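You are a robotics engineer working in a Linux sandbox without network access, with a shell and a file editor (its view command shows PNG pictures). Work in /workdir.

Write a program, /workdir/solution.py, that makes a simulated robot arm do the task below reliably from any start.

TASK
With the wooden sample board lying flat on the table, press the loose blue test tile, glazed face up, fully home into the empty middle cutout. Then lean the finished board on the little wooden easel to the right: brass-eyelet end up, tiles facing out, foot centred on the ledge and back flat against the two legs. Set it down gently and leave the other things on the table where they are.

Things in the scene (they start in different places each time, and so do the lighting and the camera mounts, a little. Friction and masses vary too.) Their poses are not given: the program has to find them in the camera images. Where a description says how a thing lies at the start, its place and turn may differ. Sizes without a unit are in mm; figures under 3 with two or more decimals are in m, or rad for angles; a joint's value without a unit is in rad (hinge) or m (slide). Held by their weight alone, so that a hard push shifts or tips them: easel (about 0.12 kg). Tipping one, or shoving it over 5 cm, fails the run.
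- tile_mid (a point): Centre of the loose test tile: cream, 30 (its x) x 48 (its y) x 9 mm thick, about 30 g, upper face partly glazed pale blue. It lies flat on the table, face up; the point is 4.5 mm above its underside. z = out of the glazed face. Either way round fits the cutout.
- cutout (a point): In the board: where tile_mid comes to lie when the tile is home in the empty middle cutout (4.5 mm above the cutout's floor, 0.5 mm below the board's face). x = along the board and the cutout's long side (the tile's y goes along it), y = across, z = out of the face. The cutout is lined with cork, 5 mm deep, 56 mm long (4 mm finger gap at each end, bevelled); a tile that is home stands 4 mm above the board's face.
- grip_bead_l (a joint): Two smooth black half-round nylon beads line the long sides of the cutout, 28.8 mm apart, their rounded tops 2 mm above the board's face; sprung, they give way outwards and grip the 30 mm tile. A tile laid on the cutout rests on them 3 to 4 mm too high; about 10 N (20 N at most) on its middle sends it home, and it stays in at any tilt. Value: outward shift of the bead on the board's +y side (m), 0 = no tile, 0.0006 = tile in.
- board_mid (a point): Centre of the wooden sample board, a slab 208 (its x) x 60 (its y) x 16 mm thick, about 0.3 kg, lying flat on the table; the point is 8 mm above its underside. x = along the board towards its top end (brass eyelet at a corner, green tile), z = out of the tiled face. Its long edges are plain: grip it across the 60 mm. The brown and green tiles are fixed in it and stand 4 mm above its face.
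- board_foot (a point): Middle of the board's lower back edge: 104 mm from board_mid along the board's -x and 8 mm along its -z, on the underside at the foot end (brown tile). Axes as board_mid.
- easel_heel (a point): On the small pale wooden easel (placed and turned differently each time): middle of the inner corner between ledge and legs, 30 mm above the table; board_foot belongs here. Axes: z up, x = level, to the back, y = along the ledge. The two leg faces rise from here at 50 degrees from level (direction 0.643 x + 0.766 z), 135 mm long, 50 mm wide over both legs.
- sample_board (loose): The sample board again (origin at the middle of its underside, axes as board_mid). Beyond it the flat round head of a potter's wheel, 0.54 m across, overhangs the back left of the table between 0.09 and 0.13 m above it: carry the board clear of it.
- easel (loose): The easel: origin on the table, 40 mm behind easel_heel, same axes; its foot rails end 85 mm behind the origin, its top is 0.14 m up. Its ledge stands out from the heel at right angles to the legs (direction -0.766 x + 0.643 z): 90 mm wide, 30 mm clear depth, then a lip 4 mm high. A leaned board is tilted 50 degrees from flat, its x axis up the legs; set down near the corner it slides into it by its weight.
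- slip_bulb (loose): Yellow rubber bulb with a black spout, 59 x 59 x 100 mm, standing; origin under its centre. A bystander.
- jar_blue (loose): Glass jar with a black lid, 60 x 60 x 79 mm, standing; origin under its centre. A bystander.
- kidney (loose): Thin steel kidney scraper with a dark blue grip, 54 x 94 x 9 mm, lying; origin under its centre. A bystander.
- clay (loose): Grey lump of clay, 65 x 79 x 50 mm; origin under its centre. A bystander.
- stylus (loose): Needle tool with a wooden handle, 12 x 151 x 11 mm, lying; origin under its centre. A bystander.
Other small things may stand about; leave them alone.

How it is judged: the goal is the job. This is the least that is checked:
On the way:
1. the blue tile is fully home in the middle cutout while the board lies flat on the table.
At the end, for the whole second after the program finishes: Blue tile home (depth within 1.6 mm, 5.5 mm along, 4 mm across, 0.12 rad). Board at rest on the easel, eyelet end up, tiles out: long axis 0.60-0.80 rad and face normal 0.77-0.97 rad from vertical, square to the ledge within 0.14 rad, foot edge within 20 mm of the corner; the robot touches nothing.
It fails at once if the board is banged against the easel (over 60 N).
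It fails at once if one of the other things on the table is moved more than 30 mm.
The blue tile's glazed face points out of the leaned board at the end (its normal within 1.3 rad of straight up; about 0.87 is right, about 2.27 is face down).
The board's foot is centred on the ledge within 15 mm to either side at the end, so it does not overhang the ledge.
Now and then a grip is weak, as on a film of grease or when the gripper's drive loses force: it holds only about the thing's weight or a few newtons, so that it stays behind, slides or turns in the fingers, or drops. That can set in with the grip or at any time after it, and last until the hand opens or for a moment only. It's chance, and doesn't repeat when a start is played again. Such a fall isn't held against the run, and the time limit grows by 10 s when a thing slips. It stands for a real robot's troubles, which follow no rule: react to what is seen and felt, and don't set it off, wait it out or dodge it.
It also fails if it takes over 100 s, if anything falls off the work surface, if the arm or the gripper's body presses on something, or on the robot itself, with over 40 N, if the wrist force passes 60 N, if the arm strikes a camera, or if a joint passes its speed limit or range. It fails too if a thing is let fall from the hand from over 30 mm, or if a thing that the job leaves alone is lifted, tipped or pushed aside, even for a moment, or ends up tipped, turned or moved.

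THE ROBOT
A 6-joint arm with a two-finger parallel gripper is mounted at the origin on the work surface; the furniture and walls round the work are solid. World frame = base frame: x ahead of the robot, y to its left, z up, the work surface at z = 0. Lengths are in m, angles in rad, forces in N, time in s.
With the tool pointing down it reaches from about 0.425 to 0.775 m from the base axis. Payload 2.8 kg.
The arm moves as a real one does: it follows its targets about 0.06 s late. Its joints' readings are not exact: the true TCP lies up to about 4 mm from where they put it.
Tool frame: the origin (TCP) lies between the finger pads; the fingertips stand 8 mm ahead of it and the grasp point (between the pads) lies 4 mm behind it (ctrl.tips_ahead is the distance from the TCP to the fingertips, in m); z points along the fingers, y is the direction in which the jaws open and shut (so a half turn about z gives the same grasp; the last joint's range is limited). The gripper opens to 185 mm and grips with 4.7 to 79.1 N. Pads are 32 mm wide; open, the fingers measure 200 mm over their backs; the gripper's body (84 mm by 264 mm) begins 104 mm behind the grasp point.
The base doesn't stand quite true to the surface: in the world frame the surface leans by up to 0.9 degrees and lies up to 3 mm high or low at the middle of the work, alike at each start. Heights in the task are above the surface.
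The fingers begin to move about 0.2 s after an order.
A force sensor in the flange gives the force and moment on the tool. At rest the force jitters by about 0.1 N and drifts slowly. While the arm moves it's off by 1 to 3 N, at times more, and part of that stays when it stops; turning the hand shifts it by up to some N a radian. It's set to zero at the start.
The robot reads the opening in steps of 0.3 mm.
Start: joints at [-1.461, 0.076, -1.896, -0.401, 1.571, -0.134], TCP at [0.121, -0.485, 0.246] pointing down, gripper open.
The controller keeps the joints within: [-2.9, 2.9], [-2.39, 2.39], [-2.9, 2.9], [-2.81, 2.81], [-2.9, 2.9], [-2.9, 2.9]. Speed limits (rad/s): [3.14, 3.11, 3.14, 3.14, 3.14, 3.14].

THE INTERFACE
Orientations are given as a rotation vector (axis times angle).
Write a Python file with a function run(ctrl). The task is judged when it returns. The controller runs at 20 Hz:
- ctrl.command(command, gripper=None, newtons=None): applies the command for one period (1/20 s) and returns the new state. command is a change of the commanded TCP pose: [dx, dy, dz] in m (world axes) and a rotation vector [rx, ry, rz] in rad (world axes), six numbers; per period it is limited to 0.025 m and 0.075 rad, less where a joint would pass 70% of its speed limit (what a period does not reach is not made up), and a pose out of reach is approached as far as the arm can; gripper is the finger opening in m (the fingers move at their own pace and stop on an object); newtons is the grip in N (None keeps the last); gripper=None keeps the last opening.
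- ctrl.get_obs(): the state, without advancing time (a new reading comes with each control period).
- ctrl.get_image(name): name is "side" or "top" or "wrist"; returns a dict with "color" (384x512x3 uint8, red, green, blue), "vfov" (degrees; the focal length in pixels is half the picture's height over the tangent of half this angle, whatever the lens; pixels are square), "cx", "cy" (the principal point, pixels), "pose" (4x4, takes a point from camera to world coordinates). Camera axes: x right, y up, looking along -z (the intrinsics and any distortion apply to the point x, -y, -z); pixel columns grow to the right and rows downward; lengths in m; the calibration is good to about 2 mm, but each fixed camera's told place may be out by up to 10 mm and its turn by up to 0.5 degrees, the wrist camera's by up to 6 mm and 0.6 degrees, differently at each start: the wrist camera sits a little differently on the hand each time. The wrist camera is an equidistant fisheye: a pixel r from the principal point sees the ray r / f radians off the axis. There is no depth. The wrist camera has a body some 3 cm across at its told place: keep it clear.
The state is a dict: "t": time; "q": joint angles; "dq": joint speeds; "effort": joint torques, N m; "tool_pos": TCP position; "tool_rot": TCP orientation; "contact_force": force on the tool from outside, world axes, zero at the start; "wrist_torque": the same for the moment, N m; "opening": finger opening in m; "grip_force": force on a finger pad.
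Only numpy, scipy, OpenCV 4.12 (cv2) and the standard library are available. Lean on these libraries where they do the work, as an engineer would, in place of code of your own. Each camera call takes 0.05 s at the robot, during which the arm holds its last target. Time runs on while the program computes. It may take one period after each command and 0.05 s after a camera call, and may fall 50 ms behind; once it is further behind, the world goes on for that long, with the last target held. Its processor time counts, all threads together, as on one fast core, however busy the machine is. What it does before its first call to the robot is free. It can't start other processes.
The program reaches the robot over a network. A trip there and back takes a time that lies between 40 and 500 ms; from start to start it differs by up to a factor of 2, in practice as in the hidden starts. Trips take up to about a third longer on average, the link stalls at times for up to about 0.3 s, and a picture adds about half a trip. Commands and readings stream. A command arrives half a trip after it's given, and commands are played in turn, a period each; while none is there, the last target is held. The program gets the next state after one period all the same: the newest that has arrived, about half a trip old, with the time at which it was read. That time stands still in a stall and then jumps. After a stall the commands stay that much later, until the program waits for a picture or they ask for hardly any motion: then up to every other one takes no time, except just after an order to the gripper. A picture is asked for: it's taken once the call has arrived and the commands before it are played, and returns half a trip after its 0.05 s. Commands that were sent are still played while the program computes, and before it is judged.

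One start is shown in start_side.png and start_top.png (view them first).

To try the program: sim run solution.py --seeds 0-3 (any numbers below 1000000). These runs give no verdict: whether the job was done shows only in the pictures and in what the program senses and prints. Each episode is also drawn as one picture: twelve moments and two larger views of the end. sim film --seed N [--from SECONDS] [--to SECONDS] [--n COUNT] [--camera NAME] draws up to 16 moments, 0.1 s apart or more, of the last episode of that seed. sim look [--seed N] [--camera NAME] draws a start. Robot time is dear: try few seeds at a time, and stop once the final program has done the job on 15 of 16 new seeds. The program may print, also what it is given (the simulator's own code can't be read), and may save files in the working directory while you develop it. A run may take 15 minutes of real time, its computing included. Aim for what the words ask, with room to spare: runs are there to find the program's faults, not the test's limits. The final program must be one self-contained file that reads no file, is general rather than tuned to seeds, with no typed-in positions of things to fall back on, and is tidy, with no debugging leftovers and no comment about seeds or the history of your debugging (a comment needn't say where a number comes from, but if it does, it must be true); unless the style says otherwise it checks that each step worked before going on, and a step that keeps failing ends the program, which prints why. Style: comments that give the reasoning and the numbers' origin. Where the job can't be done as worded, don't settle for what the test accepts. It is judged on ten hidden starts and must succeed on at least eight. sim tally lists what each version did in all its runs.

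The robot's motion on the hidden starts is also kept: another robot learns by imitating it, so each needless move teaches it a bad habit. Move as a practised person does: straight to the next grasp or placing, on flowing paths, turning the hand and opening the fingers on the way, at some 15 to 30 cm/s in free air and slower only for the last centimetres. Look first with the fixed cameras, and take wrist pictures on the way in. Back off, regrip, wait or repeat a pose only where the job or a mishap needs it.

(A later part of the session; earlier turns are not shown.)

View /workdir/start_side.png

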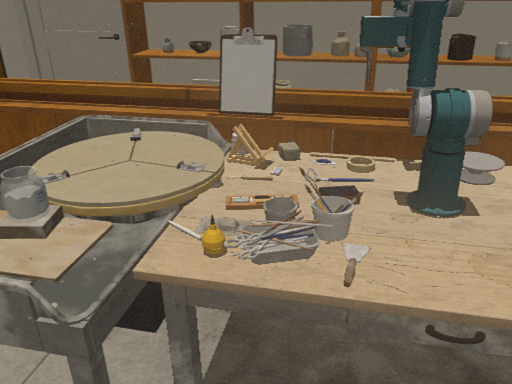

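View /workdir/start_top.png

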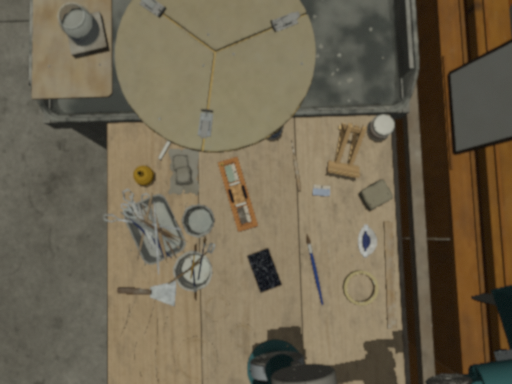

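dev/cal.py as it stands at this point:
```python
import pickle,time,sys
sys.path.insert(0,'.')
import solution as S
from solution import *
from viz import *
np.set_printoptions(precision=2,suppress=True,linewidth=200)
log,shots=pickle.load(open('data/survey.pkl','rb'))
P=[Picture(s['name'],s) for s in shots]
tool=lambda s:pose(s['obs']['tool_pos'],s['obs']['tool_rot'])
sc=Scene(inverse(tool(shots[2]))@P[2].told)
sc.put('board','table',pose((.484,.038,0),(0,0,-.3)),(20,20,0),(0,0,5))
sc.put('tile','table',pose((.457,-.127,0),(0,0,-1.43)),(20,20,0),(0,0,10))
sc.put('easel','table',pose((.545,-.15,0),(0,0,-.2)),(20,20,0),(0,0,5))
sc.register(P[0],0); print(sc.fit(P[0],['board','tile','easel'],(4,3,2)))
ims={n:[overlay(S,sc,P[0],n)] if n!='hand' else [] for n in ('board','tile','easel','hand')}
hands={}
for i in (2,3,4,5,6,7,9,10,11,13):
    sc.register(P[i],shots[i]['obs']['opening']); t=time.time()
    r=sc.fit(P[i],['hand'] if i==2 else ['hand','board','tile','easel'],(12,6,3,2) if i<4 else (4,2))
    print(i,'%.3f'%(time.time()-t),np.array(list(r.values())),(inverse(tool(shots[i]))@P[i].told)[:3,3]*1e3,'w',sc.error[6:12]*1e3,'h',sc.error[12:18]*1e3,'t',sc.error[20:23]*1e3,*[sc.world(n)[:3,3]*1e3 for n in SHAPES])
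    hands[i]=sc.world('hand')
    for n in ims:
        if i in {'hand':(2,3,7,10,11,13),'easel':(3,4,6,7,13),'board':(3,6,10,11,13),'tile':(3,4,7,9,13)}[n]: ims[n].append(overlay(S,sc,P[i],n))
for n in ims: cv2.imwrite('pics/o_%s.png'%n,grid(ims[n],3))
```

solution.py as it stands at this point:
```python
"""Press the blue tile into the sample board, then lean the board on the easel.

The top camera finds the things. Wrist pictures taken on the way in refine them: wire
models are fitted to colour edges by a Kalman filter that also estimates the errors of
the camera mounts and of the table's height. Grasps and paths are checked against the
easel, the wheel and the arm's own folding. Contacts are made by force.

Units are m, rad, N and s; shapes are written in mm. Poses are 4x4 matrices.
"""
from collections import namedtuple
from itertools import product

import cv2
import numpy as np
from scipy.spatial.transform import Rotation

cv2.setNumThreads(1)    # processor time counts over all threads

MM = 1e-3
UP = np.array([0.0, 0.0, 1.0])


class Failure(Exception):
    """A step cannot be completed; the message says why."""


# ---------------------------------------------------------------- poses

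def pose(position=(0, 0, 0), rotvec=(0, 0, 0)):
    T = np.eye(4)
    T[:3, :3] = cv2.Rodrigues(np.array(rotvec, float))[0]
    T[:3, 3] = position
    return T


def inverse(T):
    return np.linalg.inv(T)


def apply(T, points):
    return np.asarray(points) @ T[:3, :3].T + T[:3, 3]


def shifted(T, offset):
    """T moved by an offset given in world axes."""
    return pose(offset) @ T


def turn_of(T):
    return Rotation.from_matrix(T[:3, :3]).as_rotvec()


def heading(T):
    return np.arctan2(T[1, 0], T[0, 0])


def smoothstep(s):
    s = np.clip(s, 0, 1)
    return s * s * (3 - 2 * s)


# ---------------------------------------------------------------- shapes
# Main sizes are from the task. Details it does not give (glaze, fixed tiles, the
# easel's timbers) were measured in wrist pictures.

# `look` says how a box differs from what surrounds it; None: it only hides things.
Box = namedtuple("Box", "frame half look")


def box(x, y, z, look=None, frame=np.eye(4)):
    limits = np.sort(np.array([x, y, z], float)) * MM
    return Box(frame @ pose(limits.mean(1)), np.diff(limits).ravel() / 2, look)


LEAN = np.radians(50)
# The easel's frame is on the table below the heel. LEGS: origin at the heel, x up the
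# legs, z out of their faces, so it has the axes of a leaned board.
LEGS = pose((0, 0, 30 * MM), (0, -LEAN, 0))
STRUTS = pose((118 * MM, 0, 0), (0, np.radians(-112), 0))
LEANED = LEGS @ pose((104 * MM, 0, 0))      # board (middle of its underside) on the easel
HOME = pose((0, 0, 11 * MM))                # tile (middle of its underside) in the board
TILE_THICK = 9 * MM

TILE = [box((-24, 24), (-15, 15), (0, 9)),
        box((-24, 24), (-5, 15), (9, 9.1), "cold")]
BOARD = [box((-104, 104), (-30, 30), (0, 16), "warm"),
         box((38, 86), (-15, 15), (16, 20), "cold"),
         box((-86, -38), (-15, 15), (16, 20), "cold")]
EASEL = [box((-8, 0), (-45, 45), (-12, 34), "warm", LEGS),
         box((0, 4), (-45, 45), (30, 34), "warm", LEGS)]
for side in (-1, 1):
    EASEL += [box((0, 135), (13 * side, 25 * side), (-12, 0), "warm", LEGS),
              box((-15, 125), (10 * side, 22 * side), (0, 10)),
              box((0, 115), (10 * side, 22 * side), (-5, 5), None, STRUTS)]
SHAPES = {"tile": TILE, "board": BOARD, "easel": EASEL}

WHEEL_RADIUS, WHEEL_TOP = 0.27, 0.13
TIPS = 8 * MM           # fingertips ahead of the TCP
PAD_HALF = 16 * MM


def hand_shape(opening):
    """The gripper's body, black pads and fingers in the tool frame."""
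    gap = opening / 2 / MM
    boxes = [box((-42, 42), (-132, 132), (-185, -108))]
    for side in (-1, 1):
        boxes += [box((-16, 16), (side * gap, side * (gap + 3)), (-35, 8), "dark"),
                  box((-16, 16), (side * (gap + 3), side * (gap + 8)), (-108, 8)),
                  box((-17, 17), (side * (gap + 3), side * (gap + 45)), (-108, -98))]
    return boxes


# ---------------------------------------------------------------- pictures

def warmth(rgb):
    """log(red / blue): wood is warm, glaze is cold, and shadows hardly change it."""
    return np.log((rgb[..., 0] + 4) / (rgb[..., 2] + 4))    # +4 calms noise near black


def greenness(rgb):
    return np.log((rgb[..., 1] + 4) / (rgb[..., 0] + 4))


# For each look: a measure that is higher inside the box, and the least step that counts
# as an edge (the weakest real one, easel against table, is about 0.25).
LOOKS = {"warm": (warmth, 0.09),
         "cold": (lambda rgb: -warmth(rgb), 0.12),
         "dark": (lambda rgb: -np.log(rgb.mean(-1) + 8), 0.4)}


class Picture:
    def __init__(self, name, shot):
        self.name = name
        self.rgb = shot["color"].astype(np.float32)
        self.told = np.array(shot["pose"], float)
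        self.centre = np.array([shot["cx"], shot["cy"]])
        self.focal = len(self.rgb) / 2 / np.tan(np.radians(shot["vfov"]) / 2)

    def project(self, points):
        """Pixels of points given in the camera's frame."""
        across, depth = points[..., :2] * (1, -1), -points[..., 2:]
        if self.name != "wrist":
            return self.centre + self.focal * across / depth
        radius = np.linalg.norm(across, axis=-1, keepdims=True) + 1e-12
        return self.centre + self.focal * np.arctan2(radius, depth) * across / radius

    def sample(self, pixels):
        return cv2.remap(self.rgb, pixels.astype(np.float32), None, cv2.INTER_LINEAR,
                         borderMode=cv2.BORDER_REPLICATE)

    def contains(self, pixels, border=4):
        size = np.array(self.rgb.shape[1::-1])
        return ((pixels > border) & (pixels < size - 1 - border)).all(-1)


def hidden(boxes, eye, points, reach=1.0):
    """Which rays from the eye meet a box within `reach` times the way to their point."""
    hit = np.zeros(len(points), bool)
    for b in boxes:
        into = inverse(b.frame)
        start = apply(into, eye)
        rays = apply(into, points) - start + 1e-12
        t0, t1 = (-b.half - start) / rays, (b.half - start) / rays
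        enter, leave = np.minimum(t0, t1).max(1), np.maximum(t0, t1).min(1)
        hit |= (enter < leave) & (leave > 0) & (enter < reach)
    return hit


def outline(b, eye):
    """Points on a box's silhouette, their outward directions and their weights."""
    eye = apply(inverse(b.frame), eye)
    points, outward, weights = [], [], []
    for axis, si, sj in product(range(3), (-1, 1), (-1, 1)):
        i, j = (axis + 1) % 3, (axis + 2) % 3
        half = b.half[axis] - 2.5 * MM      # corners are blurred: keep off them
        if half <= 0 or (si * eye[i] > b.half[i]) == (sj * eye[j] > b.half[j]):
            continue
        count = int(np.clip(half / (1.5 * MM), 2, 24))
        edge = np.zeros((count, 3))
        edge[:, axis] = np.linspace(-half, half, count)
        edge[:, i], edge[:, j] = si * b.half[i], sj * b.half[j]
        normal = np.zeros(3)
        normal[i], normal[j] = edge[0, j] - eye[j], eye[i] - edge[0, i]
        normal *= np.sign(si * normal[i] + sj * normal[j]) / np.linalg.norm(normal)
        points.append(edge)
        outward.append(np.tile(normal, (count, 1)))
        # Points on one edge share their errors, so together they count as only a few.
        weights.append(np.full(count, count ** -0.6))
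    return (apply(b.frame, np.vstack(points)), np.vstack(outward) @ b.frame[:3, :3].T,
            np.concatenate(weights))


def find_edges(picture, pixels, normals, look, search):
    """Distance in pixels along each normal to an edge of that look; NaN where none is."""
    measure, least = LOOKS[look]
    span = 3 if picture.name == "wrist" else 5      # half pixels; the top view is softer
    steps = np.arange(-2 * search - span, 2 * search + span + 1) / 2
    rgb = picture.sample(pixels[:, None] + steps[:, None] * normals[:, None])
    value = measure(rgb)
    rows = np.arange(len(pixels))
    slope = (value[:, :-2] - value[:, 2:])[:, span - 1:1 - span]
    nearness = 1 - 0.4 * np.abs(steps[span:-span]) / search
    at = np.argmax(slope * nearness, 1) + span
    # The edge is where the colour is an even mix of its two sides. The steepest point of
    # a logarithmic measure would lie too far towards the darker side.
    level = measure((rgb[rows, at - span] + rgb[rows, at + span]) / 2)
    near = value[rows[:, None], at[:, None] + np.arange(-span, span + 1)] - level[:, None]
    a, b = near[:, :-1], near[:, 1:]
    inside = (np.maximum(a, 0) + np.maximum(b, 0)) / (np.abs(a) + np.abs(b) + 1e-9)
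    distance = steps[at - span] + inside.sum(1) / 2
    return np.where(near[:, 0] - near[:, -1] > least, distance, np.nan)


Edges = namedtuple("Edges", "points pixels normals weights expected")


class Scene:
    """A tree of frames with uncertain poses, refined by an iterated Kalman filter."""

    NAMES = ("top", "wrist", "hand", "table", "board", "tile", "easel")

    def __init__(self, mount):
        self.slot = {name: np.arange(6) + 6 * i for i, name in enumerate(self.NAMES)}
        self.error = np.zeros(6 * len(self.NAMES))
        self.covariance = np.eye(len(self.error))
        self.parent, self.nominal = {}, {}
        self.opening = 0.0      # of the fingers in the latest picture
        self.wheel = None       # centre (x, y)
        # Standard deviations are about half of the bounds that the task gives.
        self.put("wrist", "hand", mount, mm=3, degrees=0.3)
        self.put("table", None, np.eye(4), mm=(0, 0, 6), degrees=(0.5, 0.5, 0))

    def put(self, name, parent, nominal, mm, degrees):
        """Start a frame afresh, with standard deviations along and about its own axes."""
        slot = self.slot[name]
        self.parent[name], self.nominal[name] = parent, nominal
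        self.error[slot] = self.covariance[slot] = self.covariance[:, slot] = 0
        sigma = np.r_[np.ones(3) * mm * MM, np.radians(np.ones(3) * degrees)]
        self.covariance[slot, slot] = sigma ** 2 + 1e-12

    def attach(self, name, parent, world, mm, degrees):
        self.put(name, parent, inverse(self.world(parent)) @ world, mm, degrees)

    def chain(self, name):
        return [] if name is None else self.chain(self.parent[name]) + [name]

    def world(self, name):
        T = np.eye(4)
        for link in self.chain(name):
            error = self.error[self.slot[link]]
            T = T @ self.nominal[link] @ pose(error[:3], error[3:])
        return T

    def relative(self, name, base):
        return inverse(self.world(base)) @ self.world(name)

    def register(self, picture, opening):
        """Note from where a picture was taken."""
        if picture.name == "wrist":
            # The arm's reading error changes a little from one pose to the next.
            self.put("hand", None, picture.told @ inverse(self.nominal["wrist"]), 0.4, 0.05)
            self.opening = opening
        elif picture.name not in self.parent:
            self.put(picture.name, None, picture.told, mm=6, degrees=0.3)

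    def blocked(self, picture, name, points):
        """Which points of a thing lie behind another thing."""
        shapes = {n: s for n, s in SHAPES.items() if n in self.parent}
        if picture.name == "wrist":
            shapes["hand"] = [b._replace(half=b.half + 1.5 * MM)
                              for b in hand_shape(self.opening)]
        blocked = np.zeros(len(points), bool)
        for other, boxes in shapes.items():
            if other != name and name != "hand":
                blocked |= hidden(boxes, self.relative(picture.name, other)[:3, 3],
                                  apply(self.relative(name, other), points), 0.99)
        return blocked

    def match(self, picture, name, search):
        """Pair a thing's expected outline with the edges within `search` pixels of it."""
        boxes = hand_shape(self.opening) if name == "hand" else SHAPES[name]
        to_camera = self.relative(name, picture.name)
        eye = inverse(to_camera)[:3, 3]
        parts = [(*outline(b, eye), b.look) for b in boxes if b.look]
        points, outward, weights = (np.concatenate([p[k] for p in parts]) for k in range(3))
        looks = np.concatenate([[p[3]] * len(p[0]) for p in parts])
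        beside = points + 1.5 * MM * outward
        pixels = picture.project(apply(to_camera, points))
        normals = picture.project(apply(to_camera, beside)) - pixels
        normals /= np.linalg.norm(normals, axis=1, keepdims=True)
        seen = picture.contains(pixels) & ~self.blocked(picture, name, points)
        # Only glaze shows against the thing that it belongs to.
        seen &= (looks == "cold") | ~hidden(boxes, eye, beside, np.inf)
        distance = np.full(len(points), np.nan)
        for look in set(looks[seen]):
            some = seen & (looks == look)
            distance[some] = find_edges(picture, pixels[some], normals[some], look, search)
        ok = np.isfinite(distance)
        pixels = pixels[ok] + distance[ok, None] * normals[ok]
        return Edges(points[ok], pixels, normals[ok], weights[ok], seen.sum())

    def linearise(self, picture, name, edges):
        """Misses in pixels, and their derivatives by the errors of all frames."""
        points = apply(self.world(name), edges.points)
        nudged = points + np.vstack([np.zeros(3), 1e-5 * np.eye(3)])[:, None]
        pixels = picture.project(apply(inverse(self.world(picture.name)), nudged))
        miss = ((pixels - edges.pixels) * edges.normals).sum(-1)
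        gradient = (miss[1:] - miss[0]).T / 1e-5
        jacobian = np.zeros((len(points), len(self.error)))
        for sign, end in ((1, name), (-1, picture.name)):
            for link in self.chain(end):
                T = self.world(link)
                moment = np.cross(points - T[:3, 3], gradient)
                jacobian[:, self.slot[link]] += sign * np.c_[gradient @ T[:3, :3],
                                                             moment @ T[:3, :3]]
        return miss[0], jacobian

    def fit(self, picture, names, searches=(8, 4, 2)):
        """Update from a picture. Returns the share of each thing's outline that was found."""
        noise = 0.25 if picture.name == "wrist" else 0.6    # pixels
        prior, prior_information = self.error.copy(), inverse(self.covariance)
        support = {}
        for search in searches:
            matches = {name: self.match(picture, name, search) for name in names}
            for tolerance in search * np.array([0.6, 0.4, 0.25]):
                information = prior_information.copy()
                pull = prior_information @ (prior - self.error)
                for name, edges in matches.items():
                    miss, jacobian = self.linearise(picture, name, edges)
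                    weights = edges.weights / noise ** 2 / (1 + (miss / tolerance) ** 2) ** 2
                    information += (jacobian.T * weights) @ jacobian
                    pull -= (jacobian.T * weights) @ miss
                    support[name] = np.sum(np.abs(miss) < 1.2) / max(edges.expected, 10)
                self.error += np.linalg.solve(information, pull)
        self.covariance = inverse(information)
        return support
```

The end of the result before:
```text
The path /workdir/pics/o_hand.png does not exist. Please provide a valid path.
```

```bash
cd /workdir; python3 dev/cal.py
```

View /workdir/pics/o_easel.png

View /workdir/pics/o_board.png

View /workdir/pics/o_hand.png

```text
{'board': np.float64(0.9127906976744186), 'tile': np.float64(1.0), 'easel': np.float64(0.921875)}
2 0.008 [1.] [  74.74   -0.04 -201.75] w [-0.17  4.72 -1.86  3.18 -0.21 -2.98] h [0. 0. 0. 0. 0. 0.] t [-0.1  -0.42  2.58] [ 457.47 -124.62   -1.23] [485.42  37.25  -1.36] [ 553.03 -149.79   -1.46]
3 0.044 [1.   0.85 1.   0.93] [  73.76    0.69 -201.74] w [-0.27  4.01 -1.66  7.19 -0.63 -8.08] h [0.   0.01 0.01 0.02 0.13 0.3 ] t [1.05 3.98 9.09] [ 456.69 -123.5    -3.6 ] [482.61  40.55  -3.18] [ 553.33 -146.09   -4.57]
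4 0.022 [1.   0.8  1.   0.87] [  73.93    1.26 -201.88] w [-1.11  4.51 -1.65  4.99 -4.12 -9.44] h [ 0.01 -0.15 -0.27 -0.27  0.08  0.44] t [ 2.04  4.43 12.91] [ 456.14 -124.     -4.4 ] [481.81  39.82  -4.01] [ 552.73 -146.42   -5.75]
5 0.023 [1.   1.   1.   0.94] [  75.94   -0.86 -202.67] w [-1.18  5.4  -1.77  0.23 -4.44 -9.92] h [-0.55 -0.3   0.02  0.22 -0.19 -0.36] t [ 5.15  6.32 18.25] [ 455.2  -123.98   -3.94] [480.83  39.58  -3.37] [ 551.54 -146.63   -5.84]
6 0.022 [1.   0.81 1.   0.82] [  75.39   -1.41 -202.34] w [-1.14  5.23 -1.77  0.37 -4.24 -9.76] h [-0.18  0.8  -0.18  0.12  0.05  0.03] t [ 4.23  3.76 17.33] [ 455.05 -123.62   -4.12] [480.75  40.16  -3.95] [ 551.45 -146.4    -5.88]
7 0.022 [1.   0.   1.   0.89] [  76.14   -0.42 -202.1 ] w [-1.49  5.34 -1.79 -0.31 -5.57 -9.26] h [-0.1  -0.39  0.48  0.02 -0.4   0.64] t [ 3.79  2.67 16.58] [ 454.67 -123.83   -4.08] [480.29  39.98  -4.07] [ 551.26 -146.53   -5.74]
9 0.022 [1.   0.   1.   0.94] [  74.68    0.06 -202.37] w [-1.44  5.41 -1.77 -0.66 -5.37 -9.23] h [ 0.13 -0.28  0.02  0.24  0.05  0.56] t [ 3.94  3.65 16.72] [ 454.51 -123.77   -4.11] [480.19  40.03  -3.94] [ 551.2  -146.4    -5.81]
10 0.022 [1.   1.   1.   0.91] [  74.12    1.29 -200.92] w [-1.47  5.46 -1.77 -0.9  -5.53 -9.92] h [-0.41 -0.53 -0.15 -0.2  -0.28 -0.4 ] t [ 3.25  5.52 14.9 ] [ 454.6 -123.8   -4.2] [480.39  39.65  -3.69] [ 551.35 -146.49   -5.77]
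11 0.022 [1.   1.   1.   0.82] [  74.79   -0.05 -202.14] w [ -1.4    5.51  -1.75  -1.11  -5.23 -10.13] h [-0.28 -0.3   0.19  0.06 -0.12 -0.53] t [ 3.    6.63 13.9 ] [ 454.65 -123.75   -4.14] [480.51  39.52  -3.41] [ 551.44 -146.5    -5.63]
13 0.022 [0.   0.85 1.   0.92] [  74.77    0.35 -201.92] w [ -1.41   5.51  -1.75  -1.11  -5.28 -10.2 ] h [-0.13  0.06  0.62 -0.39 -0.11 -0.28] t [ 3.03  6.6  13.84] [ 454.65 -123.72   -4.08] [480.54  39.61  -3.36] [ 551.46 -146.53   -5.57]
```

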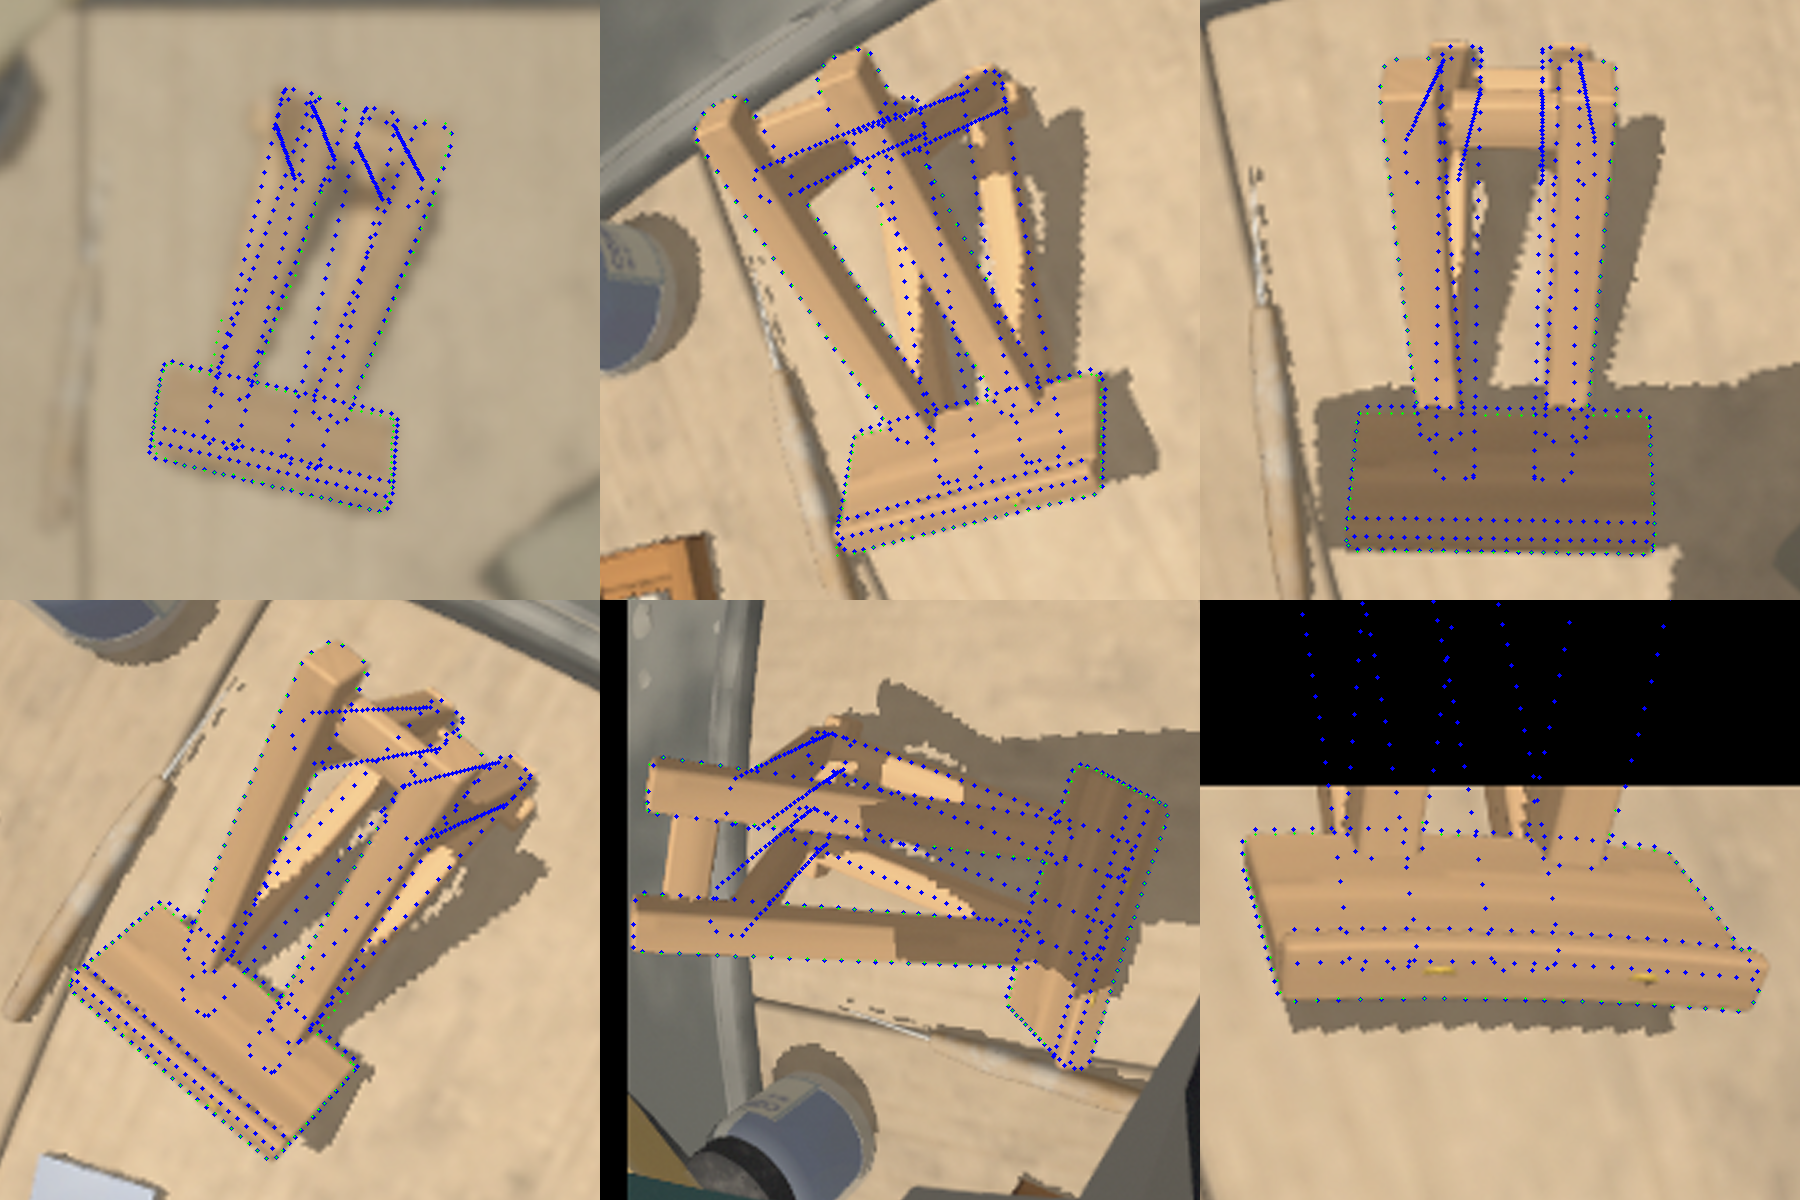

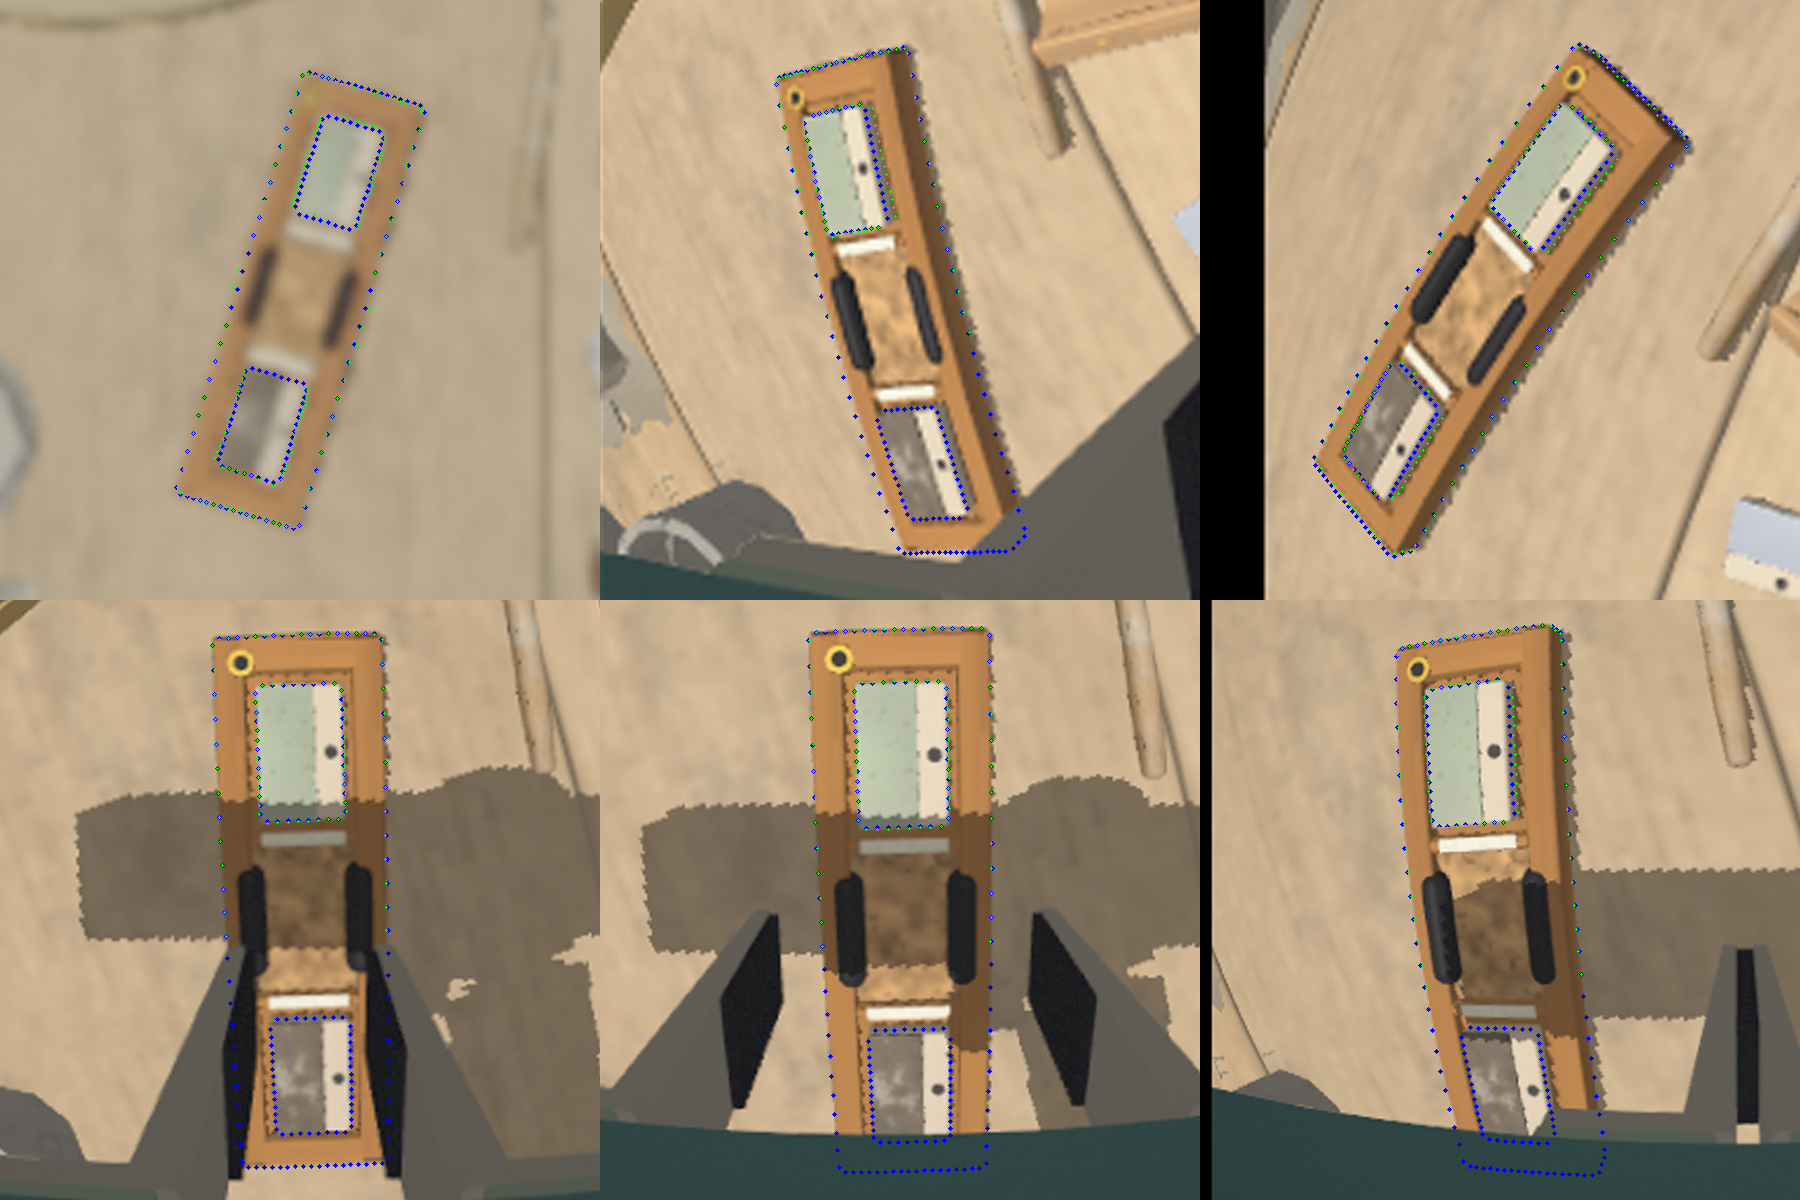

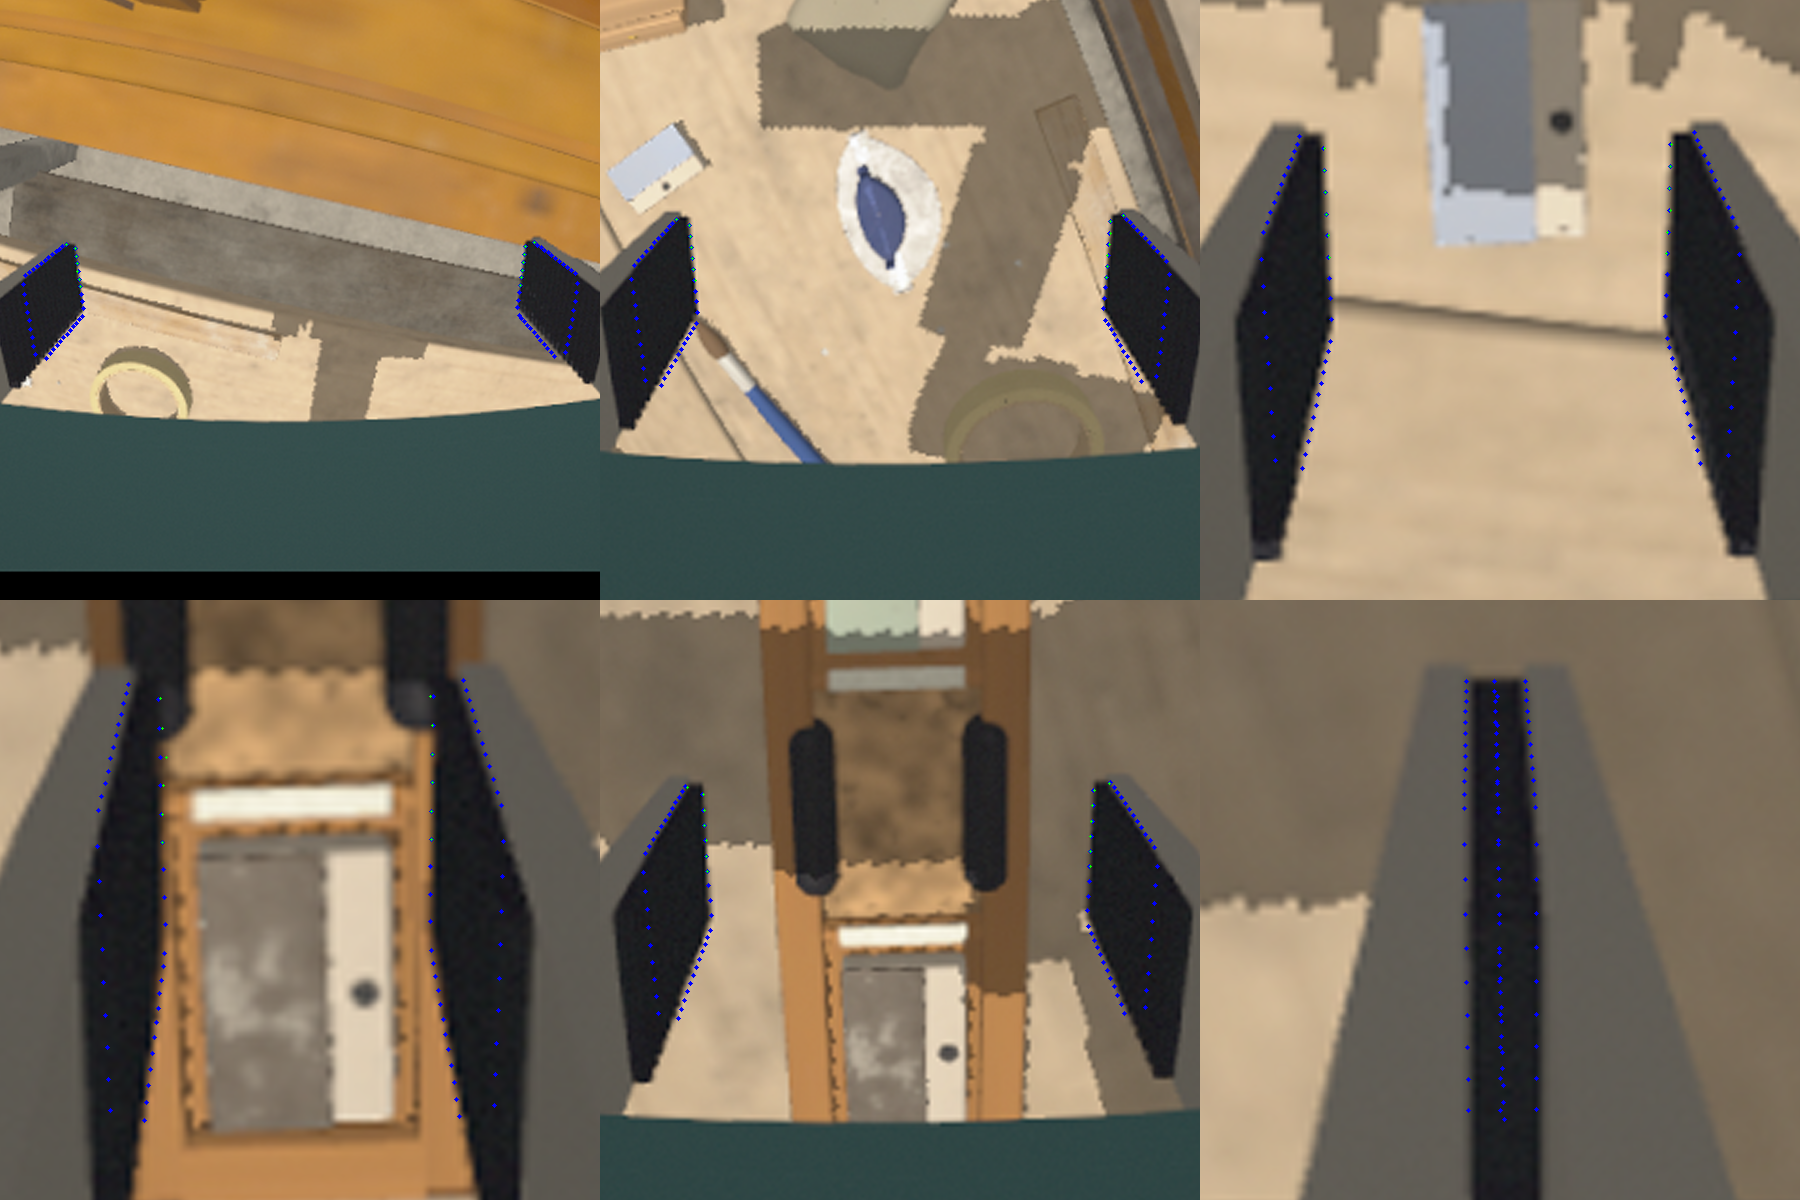

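```bash
cd /workdir; python3 - <<'E'
s=open('dev/p3_vision.py').read()
s=s.replace('''        # Only glaze shows against the thing that it belongs to.
        seen &= (looks == "cold") |''','''        # Wood does not show against more of the same wood.
        seen &= (looks != "warm") |''')
open('dev/p3_vision.py','w').write(s)
E
cat dev/p[0-9]_*.py > solution.py
cat > dev/ba.py <<'E'
exec(open('dev/cal.py').read().replace('print(i','(i'))
from scipy.optimize import least_squares
D=dict(padx=14.5,padt=2.6,padz=-48,gap=0,gl=-5,gr=15,gx=24,bx=104,by=30,f0=38,f1=86,fy=15,fz=15,lt=-8,lb=-12,lf=34,ly=45,li=13,lo=25,lz=-12,ll=135,r0=16,r1=27,rz=10,rx=125,s0=13,s1=25,sx=118,sa=112,st=5,foc=0)
def shapes(d):
    globals().update(d)
    ST=pose((sx*MM,0,0),(0,np.radians(-sa),0))
    E=[box((lt,0),(-ly,ly),(lb,lf),'warm',LEGS),box((0,4),(-ly,ly),(30,lf),'warm',LEGS)]
    for s in(-1,1): E+=[box((0,ll),(li*s,lo*s),(lz,0),'warm',LEGS),box((-15,rx),(r0*s,r1*s),(0,rz),'warm'),box((0,115),(s0*s,s1*s),(-st,st),'warm',ST)]
    E+=[box((112,128),(-13,13),(-12,0),None,LEGS),box((105,120),(-20,20),(0,10))]
    S.SHAPES.update(easel=E,tile=[TILE[0],box((-gx,gx),(gl,gr),(9,9.1),'cold')],board=[box((-bx,bx),(-by,by),(0,16),'warm'),box((f0,f1),(-fy,fy),(fz,20),'cold'),box((-f0,-f1),(-fy,fy),(fz,20),'cold')])
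def hs(o):
    g=o/2/MM+gap; b=[box((-42, 42), (-132, 132), (-185, -108))]
    for s in(-1,1): b+=[box((-padx,padx),(s*g,s*(g+padt)),(padz,8),'dark'),box((-16,16),(s*(g+3),s*(g+8)),(-108,8)),box((-17,17),(s*(g+3),s*(g+45)),(-108,-98))]
    return b
S.hand_shape=hs
idx=list(hands); keys=list(D); d0=np.array([D[k] for k in keys],float)
gi=np.r_[6:12,20:23,24,25,29,30,31,35,36,37,41]
gs=np.r_[[3]*3,[5]*3,6,9,9,[100]*9]
x=np.r_[d0,sc.error[gi]*1e3,np.zeros(6*len(idx))]; nd=len(d0)
ds=np.array([{'bx':.1,'ly':.2,'lo':.2,'foc':3,'gap':.5}.get(k,3) for k in keys])
def setx(x): shapes(dict(zip(keys,x))); sc.error[gi]=x[nd:nd+18]*1e-3
f0_=P[2].focal
def setp(x,k):
    i=idx[k]; sc.register(P[i],shots[i]['obs']['opening']); sc.error[12:18]=x[nd+18+6*k:][:6]*1e-3; P[i].focal=f0_*(1+foc*1e-3); return P[i]
for it in range(4):
    setx(x); M=[]
    for k in range(len(idx)):
        p=setp(x,k); m=[]
        for n in (['hand'] if k==0 else ['board','tile','easel']+(['hand'] if idx[k] not in(10,13) else [])):
            e=sc.match(p,n,3 if it==0 else 2); B=hs(sc.opening) if n=='hand' else S.SHAPES[n]; used=np.zeros(len(e.points),bool)
            for j,b in enumerate(B):
                if not b.look: continue
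                u=apply(inverse(b.frame),e.points)/b.half; ok=((np.abs(np.abs(u)-1)<1e-6).sum(1)==2)&(np.abs(u).max(1)<1.001)&~used; used|=ok
                if ok.any(): m.append((n,j,u[ok],e.pixels[ok],e.normals[ok],e.weights[ok]))
        M.append(m)
    def res(x,raw=False):
        setx(x); r=[]
        for k,m in enumerate(M):
            p=setp(x,k); T={n:sc.relative(n,'wrist') for n in('hand','board','tile','easel')}; H=hs(sc.opening)
            for n,j,u,px,nr,w in m:
                b=(H if n=='hand' else S.SHAPES[n])[j]; e=((p.project(apply(T[n]@b.frame,u*b.half))-px)*nr).sum(1)
                r.append(e if raw else e/np.sqrt(1+(e/.5)**2)*np.sqrt(w)/.2)
        if raw: return np.concatenate(r)
        return np.r_[np.concatenate(r),(x[:nd]-d0)/ds,x[nd:nd+18]/gs,x[nd+18:]/np.tile([.5,.5,.5,1,1,1],len(idx))]
    R=least_squares(res,x,max_nfev=8); x=R.x
sd=np.sqrt(np.diag(np.linalg.inv(R.jac.T@R.jac)))
print({k:(round(float(v),2),round(float(s),2)) for k,v,s in zip(keys,x,sd)}); print(x[nd:nd+18],sd[nd:nd+18]); print(x[nd+18:].reshape(-1,6)); print(np.median(np.abs(res(x,1))))
print('table at touch',apply(sc.world('table'),[.43,-.04,0])*1e3)
E
python3 dev/ba.py
```

```text
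{'board': np.float64(0.9127906976744186), 'tile': np.float64(1.0), 'easel': np.float64(0.921875)}
{'padx': (14.95, 0.05), 'padt': (2.83, 0.06), 'padz': (-57.55, 0.24), 'gap': (-0.19, 0.05), 'gl': (-5.06, 2.12), 'gr': (15.06, 2.12), 'gx': (24.31, 0.05), 'bx': (103.89, 0.09), 'by': (29.71, 0.07), 'f0': (38.0, 0.12), 'f1': (85.99, 0.11), 'fy': (15.2, 0.05), 'fz': (11.39, 0.24), 'lt': (-7.47, 0.12), 'lb': (-9.22, 0.16), 'lf': (34.75, 0.13), 'ly': (44.72, 0.05), 'li': (13.33, 0.06), 'lo': (24.71, 0.05), 'lz': (-12.99, 0.16), 'll': (134.91, 0.2), 'r0': (13.4, 0.06), 'r1': (24.65, 0.07), 'rz': (14.12, 0.24), 'rx': (124.99, 0.21), 's0': (12.78, 0.13), 's1': (25.19, 0.1), 'sx': (123.01, 0.24), 'sa': (116.81, 0.14), 'st': (5.14, 0.1), 'foc': (-2.83, 1.22)}
[ -2.12   4.24  -3.16   0.75  -7.94  -5.4   -2.78   6.06   3.17  -5.01   0.54  20.36  -3.97  -2.39  40.8    5.69   5.32 -19.85] [0.09 0.15 0.37 0.76 0.42 0.4  0.78 0.76 1.23 0.23 0.24 1.17 0.21 2.13 2.57 0.22 0.19 0.69]
[[ 0.   -0.    0.   -0.    0.   -0.  ]
 [ 0.66  0.23 -0.57 -0.15  0.6   0.14]
 [ 0.12 -0.37 -0.43  0.47  0.1   1.31]
 [-0.35  0.2  -0.16 -0.22 -0.78  0.26]
 [ 0.77  0.16 -0.69 -0.08  0.16  0.62]
 [ 0.5  -0.09  0.27 -0.75 -0.53 -0.3 ]
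 [ 0.7  -0.04  0.37 -0.45  0.04 -0.51]
 [-0.89 -0.38  0.1   0.38  0.08  0.26]
 [-0.75 -0.32  0.48  0.39  0.77  0.04]
 [ 0.02  0.38  0.61 -0.1   0.05  0.29]]
0.11539798899106612
table at touch [430.   -40.    -4.39]
```

```bash
cd /workdir; python3 - <<'E'
s=open('dev/p2_shapes.py').read()
s=s.replace("STRUTS = pose((118 * MM, 0, 0), (0, np.radians(-112), 0))","STRUTS = pose((123 * MM, 0, 0), (0, np.radians(-117), 0))")
i=s.index("TILE = [box"); j=s.index("SHAPES = ")
s=s[:i]+'''# Rounded edges make the wooden parts look about 0.3 mm smaller than they are.
TILE = [box((-24, 24), (-15, 15), (0, 9)),
        box((-24.2, 24.2), (-5, 15), (9, 9.1), "cold")]                         # glaze
BOARD = [box((-103.9, 103.9), (-29.7, 29.7), (0, 16), "warm"),
         box((38, 86), (-15.2, 15.2), (11.5, 20), "cold"),                      # green tile
         box((-86, -38), (-15.2, 15.2), (11.5, 20), "cold")]                    # brown tile
EASEL = [box((-7.5, 0), (-44.7, 44.7), (-9.2, 34.7), "warm", LEGS),             # ledge
         box((0, 4), (-44.7, 44.7), (30, 34.7), "warm", LEGS),                  # lip
         box((112, 128), (-13, 13), (-12, 0), None, LEGS),                      # crossbars
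         box((105, 120), (-20, 20), (0, 10))]
for _side in (-1, 1):
    _across = (13.3 * _side, 24.7 * _side)
    EASEL += [box((0, 135), _across, (-13, 0), "warm", LEGS),                   # leg
              box((-15, 125), _across, (0, 14), "warm"),                        # foot rail
              box((0, 115), _across, (-5.3, 5.3), "warm", STRUTS)]              # back strut
'''+s[j:]
s=s.replace('box((-16, 16), (side * gap, side * (gap + 3)), (-35, 8), "dark")','box((-15, 15), (side * (gap - 0.15), side * (gap + 2.65)), (-59.5, 6), "dark")')
open('dev/p2_shapes.py','w').write(s)
E
cat dev/p[0-9]_*.py > solution.py
cat > dev/wheel.py <<'E'
exec(open('dev/cal.py').read())
print('table at touch',apply(sc.world('table'),[.43,-.04,0])*1e3)
a=np.linspace(0,2*np.pi,200); ims=[]
for i in (0,1,3,4,5,11):
    T=sc.world('top') if i==0 else P[1].told if i==1 else hands[i]@sc.relative('wrist','hand')
    im=cv2.resize(P[i].rgb[...,::-1].astype('u1'),None,fx=1.3,fy=1.3)
    for z,c in ((.09,(255,0,0)),(.13,(0,0,255))):
        for p in P[i].project(apply(inverse(T)@sc.world('table'),np.c_[.868+.27*np.cos(a),.145+.27*np.sin(a),z+0*a])): cv2.circle(im,tuple(int(v) for v in p*1.3),1,c,-1)
    ims.append(im)
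cv2.imwrite('pics/m.png',grid(ims,3))
E
python3 dev/wheel.py
```

View /workdir/pics/m.png

```text
{'board': np.float64(0.9055555555555556), 'tile': np.float64(1.0), 'easel': np.float64(0.93717277486911)}
2 0.013 [1.] [  74.74   -0.04 -201.75] w [-1.7   3.77 -0.64  1.01 -5.95 -4.92] h [0. 0. 0. 0. 0. 0.] t [-0.49  3.59  1.8 ] [ 457.13 -125.93   -1.77] [485.22  36.16  -1.23] [ 552.95 -150.85   -2.03]
3 0.061 [1.   1.   1.   0.97] [  73.76    0.69 -201.74] w [-1.97  3.75 -0.63  1.12 -7.17 -5.25] h [ 0.02  0.01 -0.    0.01  0.05  0.52] t [-2.06  6.45  3.19] [ 453.53 -122.63   -4.3 ] [478.96  40.68  -3.33] [ 551.16 -145.26   -4.76]
4 0.030 [1.   0.98 1.   0.96] [  73.93    1.26 -201.88] w [-2.    3.7  -0.62  1.38 -7.32 -5.46] h [-0.2  -0.38  0.11  0.2  -0.06  0.57] t [-1.88  5.99  3.21] [ 453.76 -123.33   -4.07] [478.9   39.95  -3.17] [ 551.32 -145.74   -4.52]
5 0.030 [1.   0.7  1.   0.96] [  75.94   -0.86 -202.67] w [-2.07  3.75 -0.63  1.13 -7.7  -5.59] h [-0.34  0.34  0.25 -0.21 -0.45  0.15] t [-1.57  5.5   3.48] [ 454.02 -123.52   -3.83] [479.09  39.66  -3.02] [ 551.47 -146.     -4.29]
6 0.030 [1.   0.98 1.   0.97] [  75.39   -1.41 -202.34] w [-2.09  3.75 -0.63  1.15 -7.83 -5.61] h [ 0.41  0.12 -0.2  -0.07  0.24  0.59] t [-1.91  5.27  3.24] [ 453.83 -123.53   -4.03] [478.93  39.87  -3.25] [ 551.33 -146.06   -4.47]
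7 0.029 [1.   0.   1.   0.94] [  76.14   -0.42 -202.1 ] w [-2.14  3.66 -0.62  1.6  -8.06 -5.54] h [ 0.34  0.12  0.79 -0.7  -0.05 -0.2 ] t [-2.13  5.12  2.24] [ 453.95 -123.47   -3.78] [479.04  39.88  -3.  ] [ 551.44 -146.01   -4.11]
9 0.032 [1.   0.   1.   0.94] [  74.68    0.06 -202.37] w [-2.14  3.64 -0.61  1.73 -8.03 -5.51] h [ 0.47  0.1   0.8  -0.52  0.03 -0.39] t [-2.13  5.23  1.76] [ 454.   -123.34   -3.57] [479.09  39.97  -2.76] [ 551.48 -145.9    -3.86]
10 0.032 [1.   1.   1.   0.99] [  74.12    1.29 -200.92] w [-2.1   3.65 -0.61  1.7  -7.84 -5.67] h [-0.9  -0.25  0.29  0.36 -0.12  0.04] t [-1.87  5.44  2.02] [ 454.14 -123.44   -3.45] [479.34  39.85  -2.62] [ 551.62 -145.99   -3.77]
11 0.031 [1.   1.   1.   0.99] [  74.79   -0.05 -202.14] w [-2.07  3.64 -0.6   1.78 -7.7  -5.74] h [-0.63 -0.16  0.59  0.35  0.27 -0.13] t [-1.54  5.65  2.31] [ 454.22 -123.5    -3.28] [479.49  39.77  -2.42] [ 551.71 -146.03   -3.63]
13 0.030 [0.5 1.  1.  1. ] [  74.77    0.35 -201.92] w [-2.07  3.67 -0.61  1.6  -7.69 -5.68] h [ 0.07  0.38  0.79 -0.01 -0.1   0.29] t [-1.28  5.85  2.55] [ 454.2  -123.44   -3.16] [479.47  39.84  -2.27] [ 551.69 -145.95   -3.54]
table at touch [430.   -40.    -2.61]
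```

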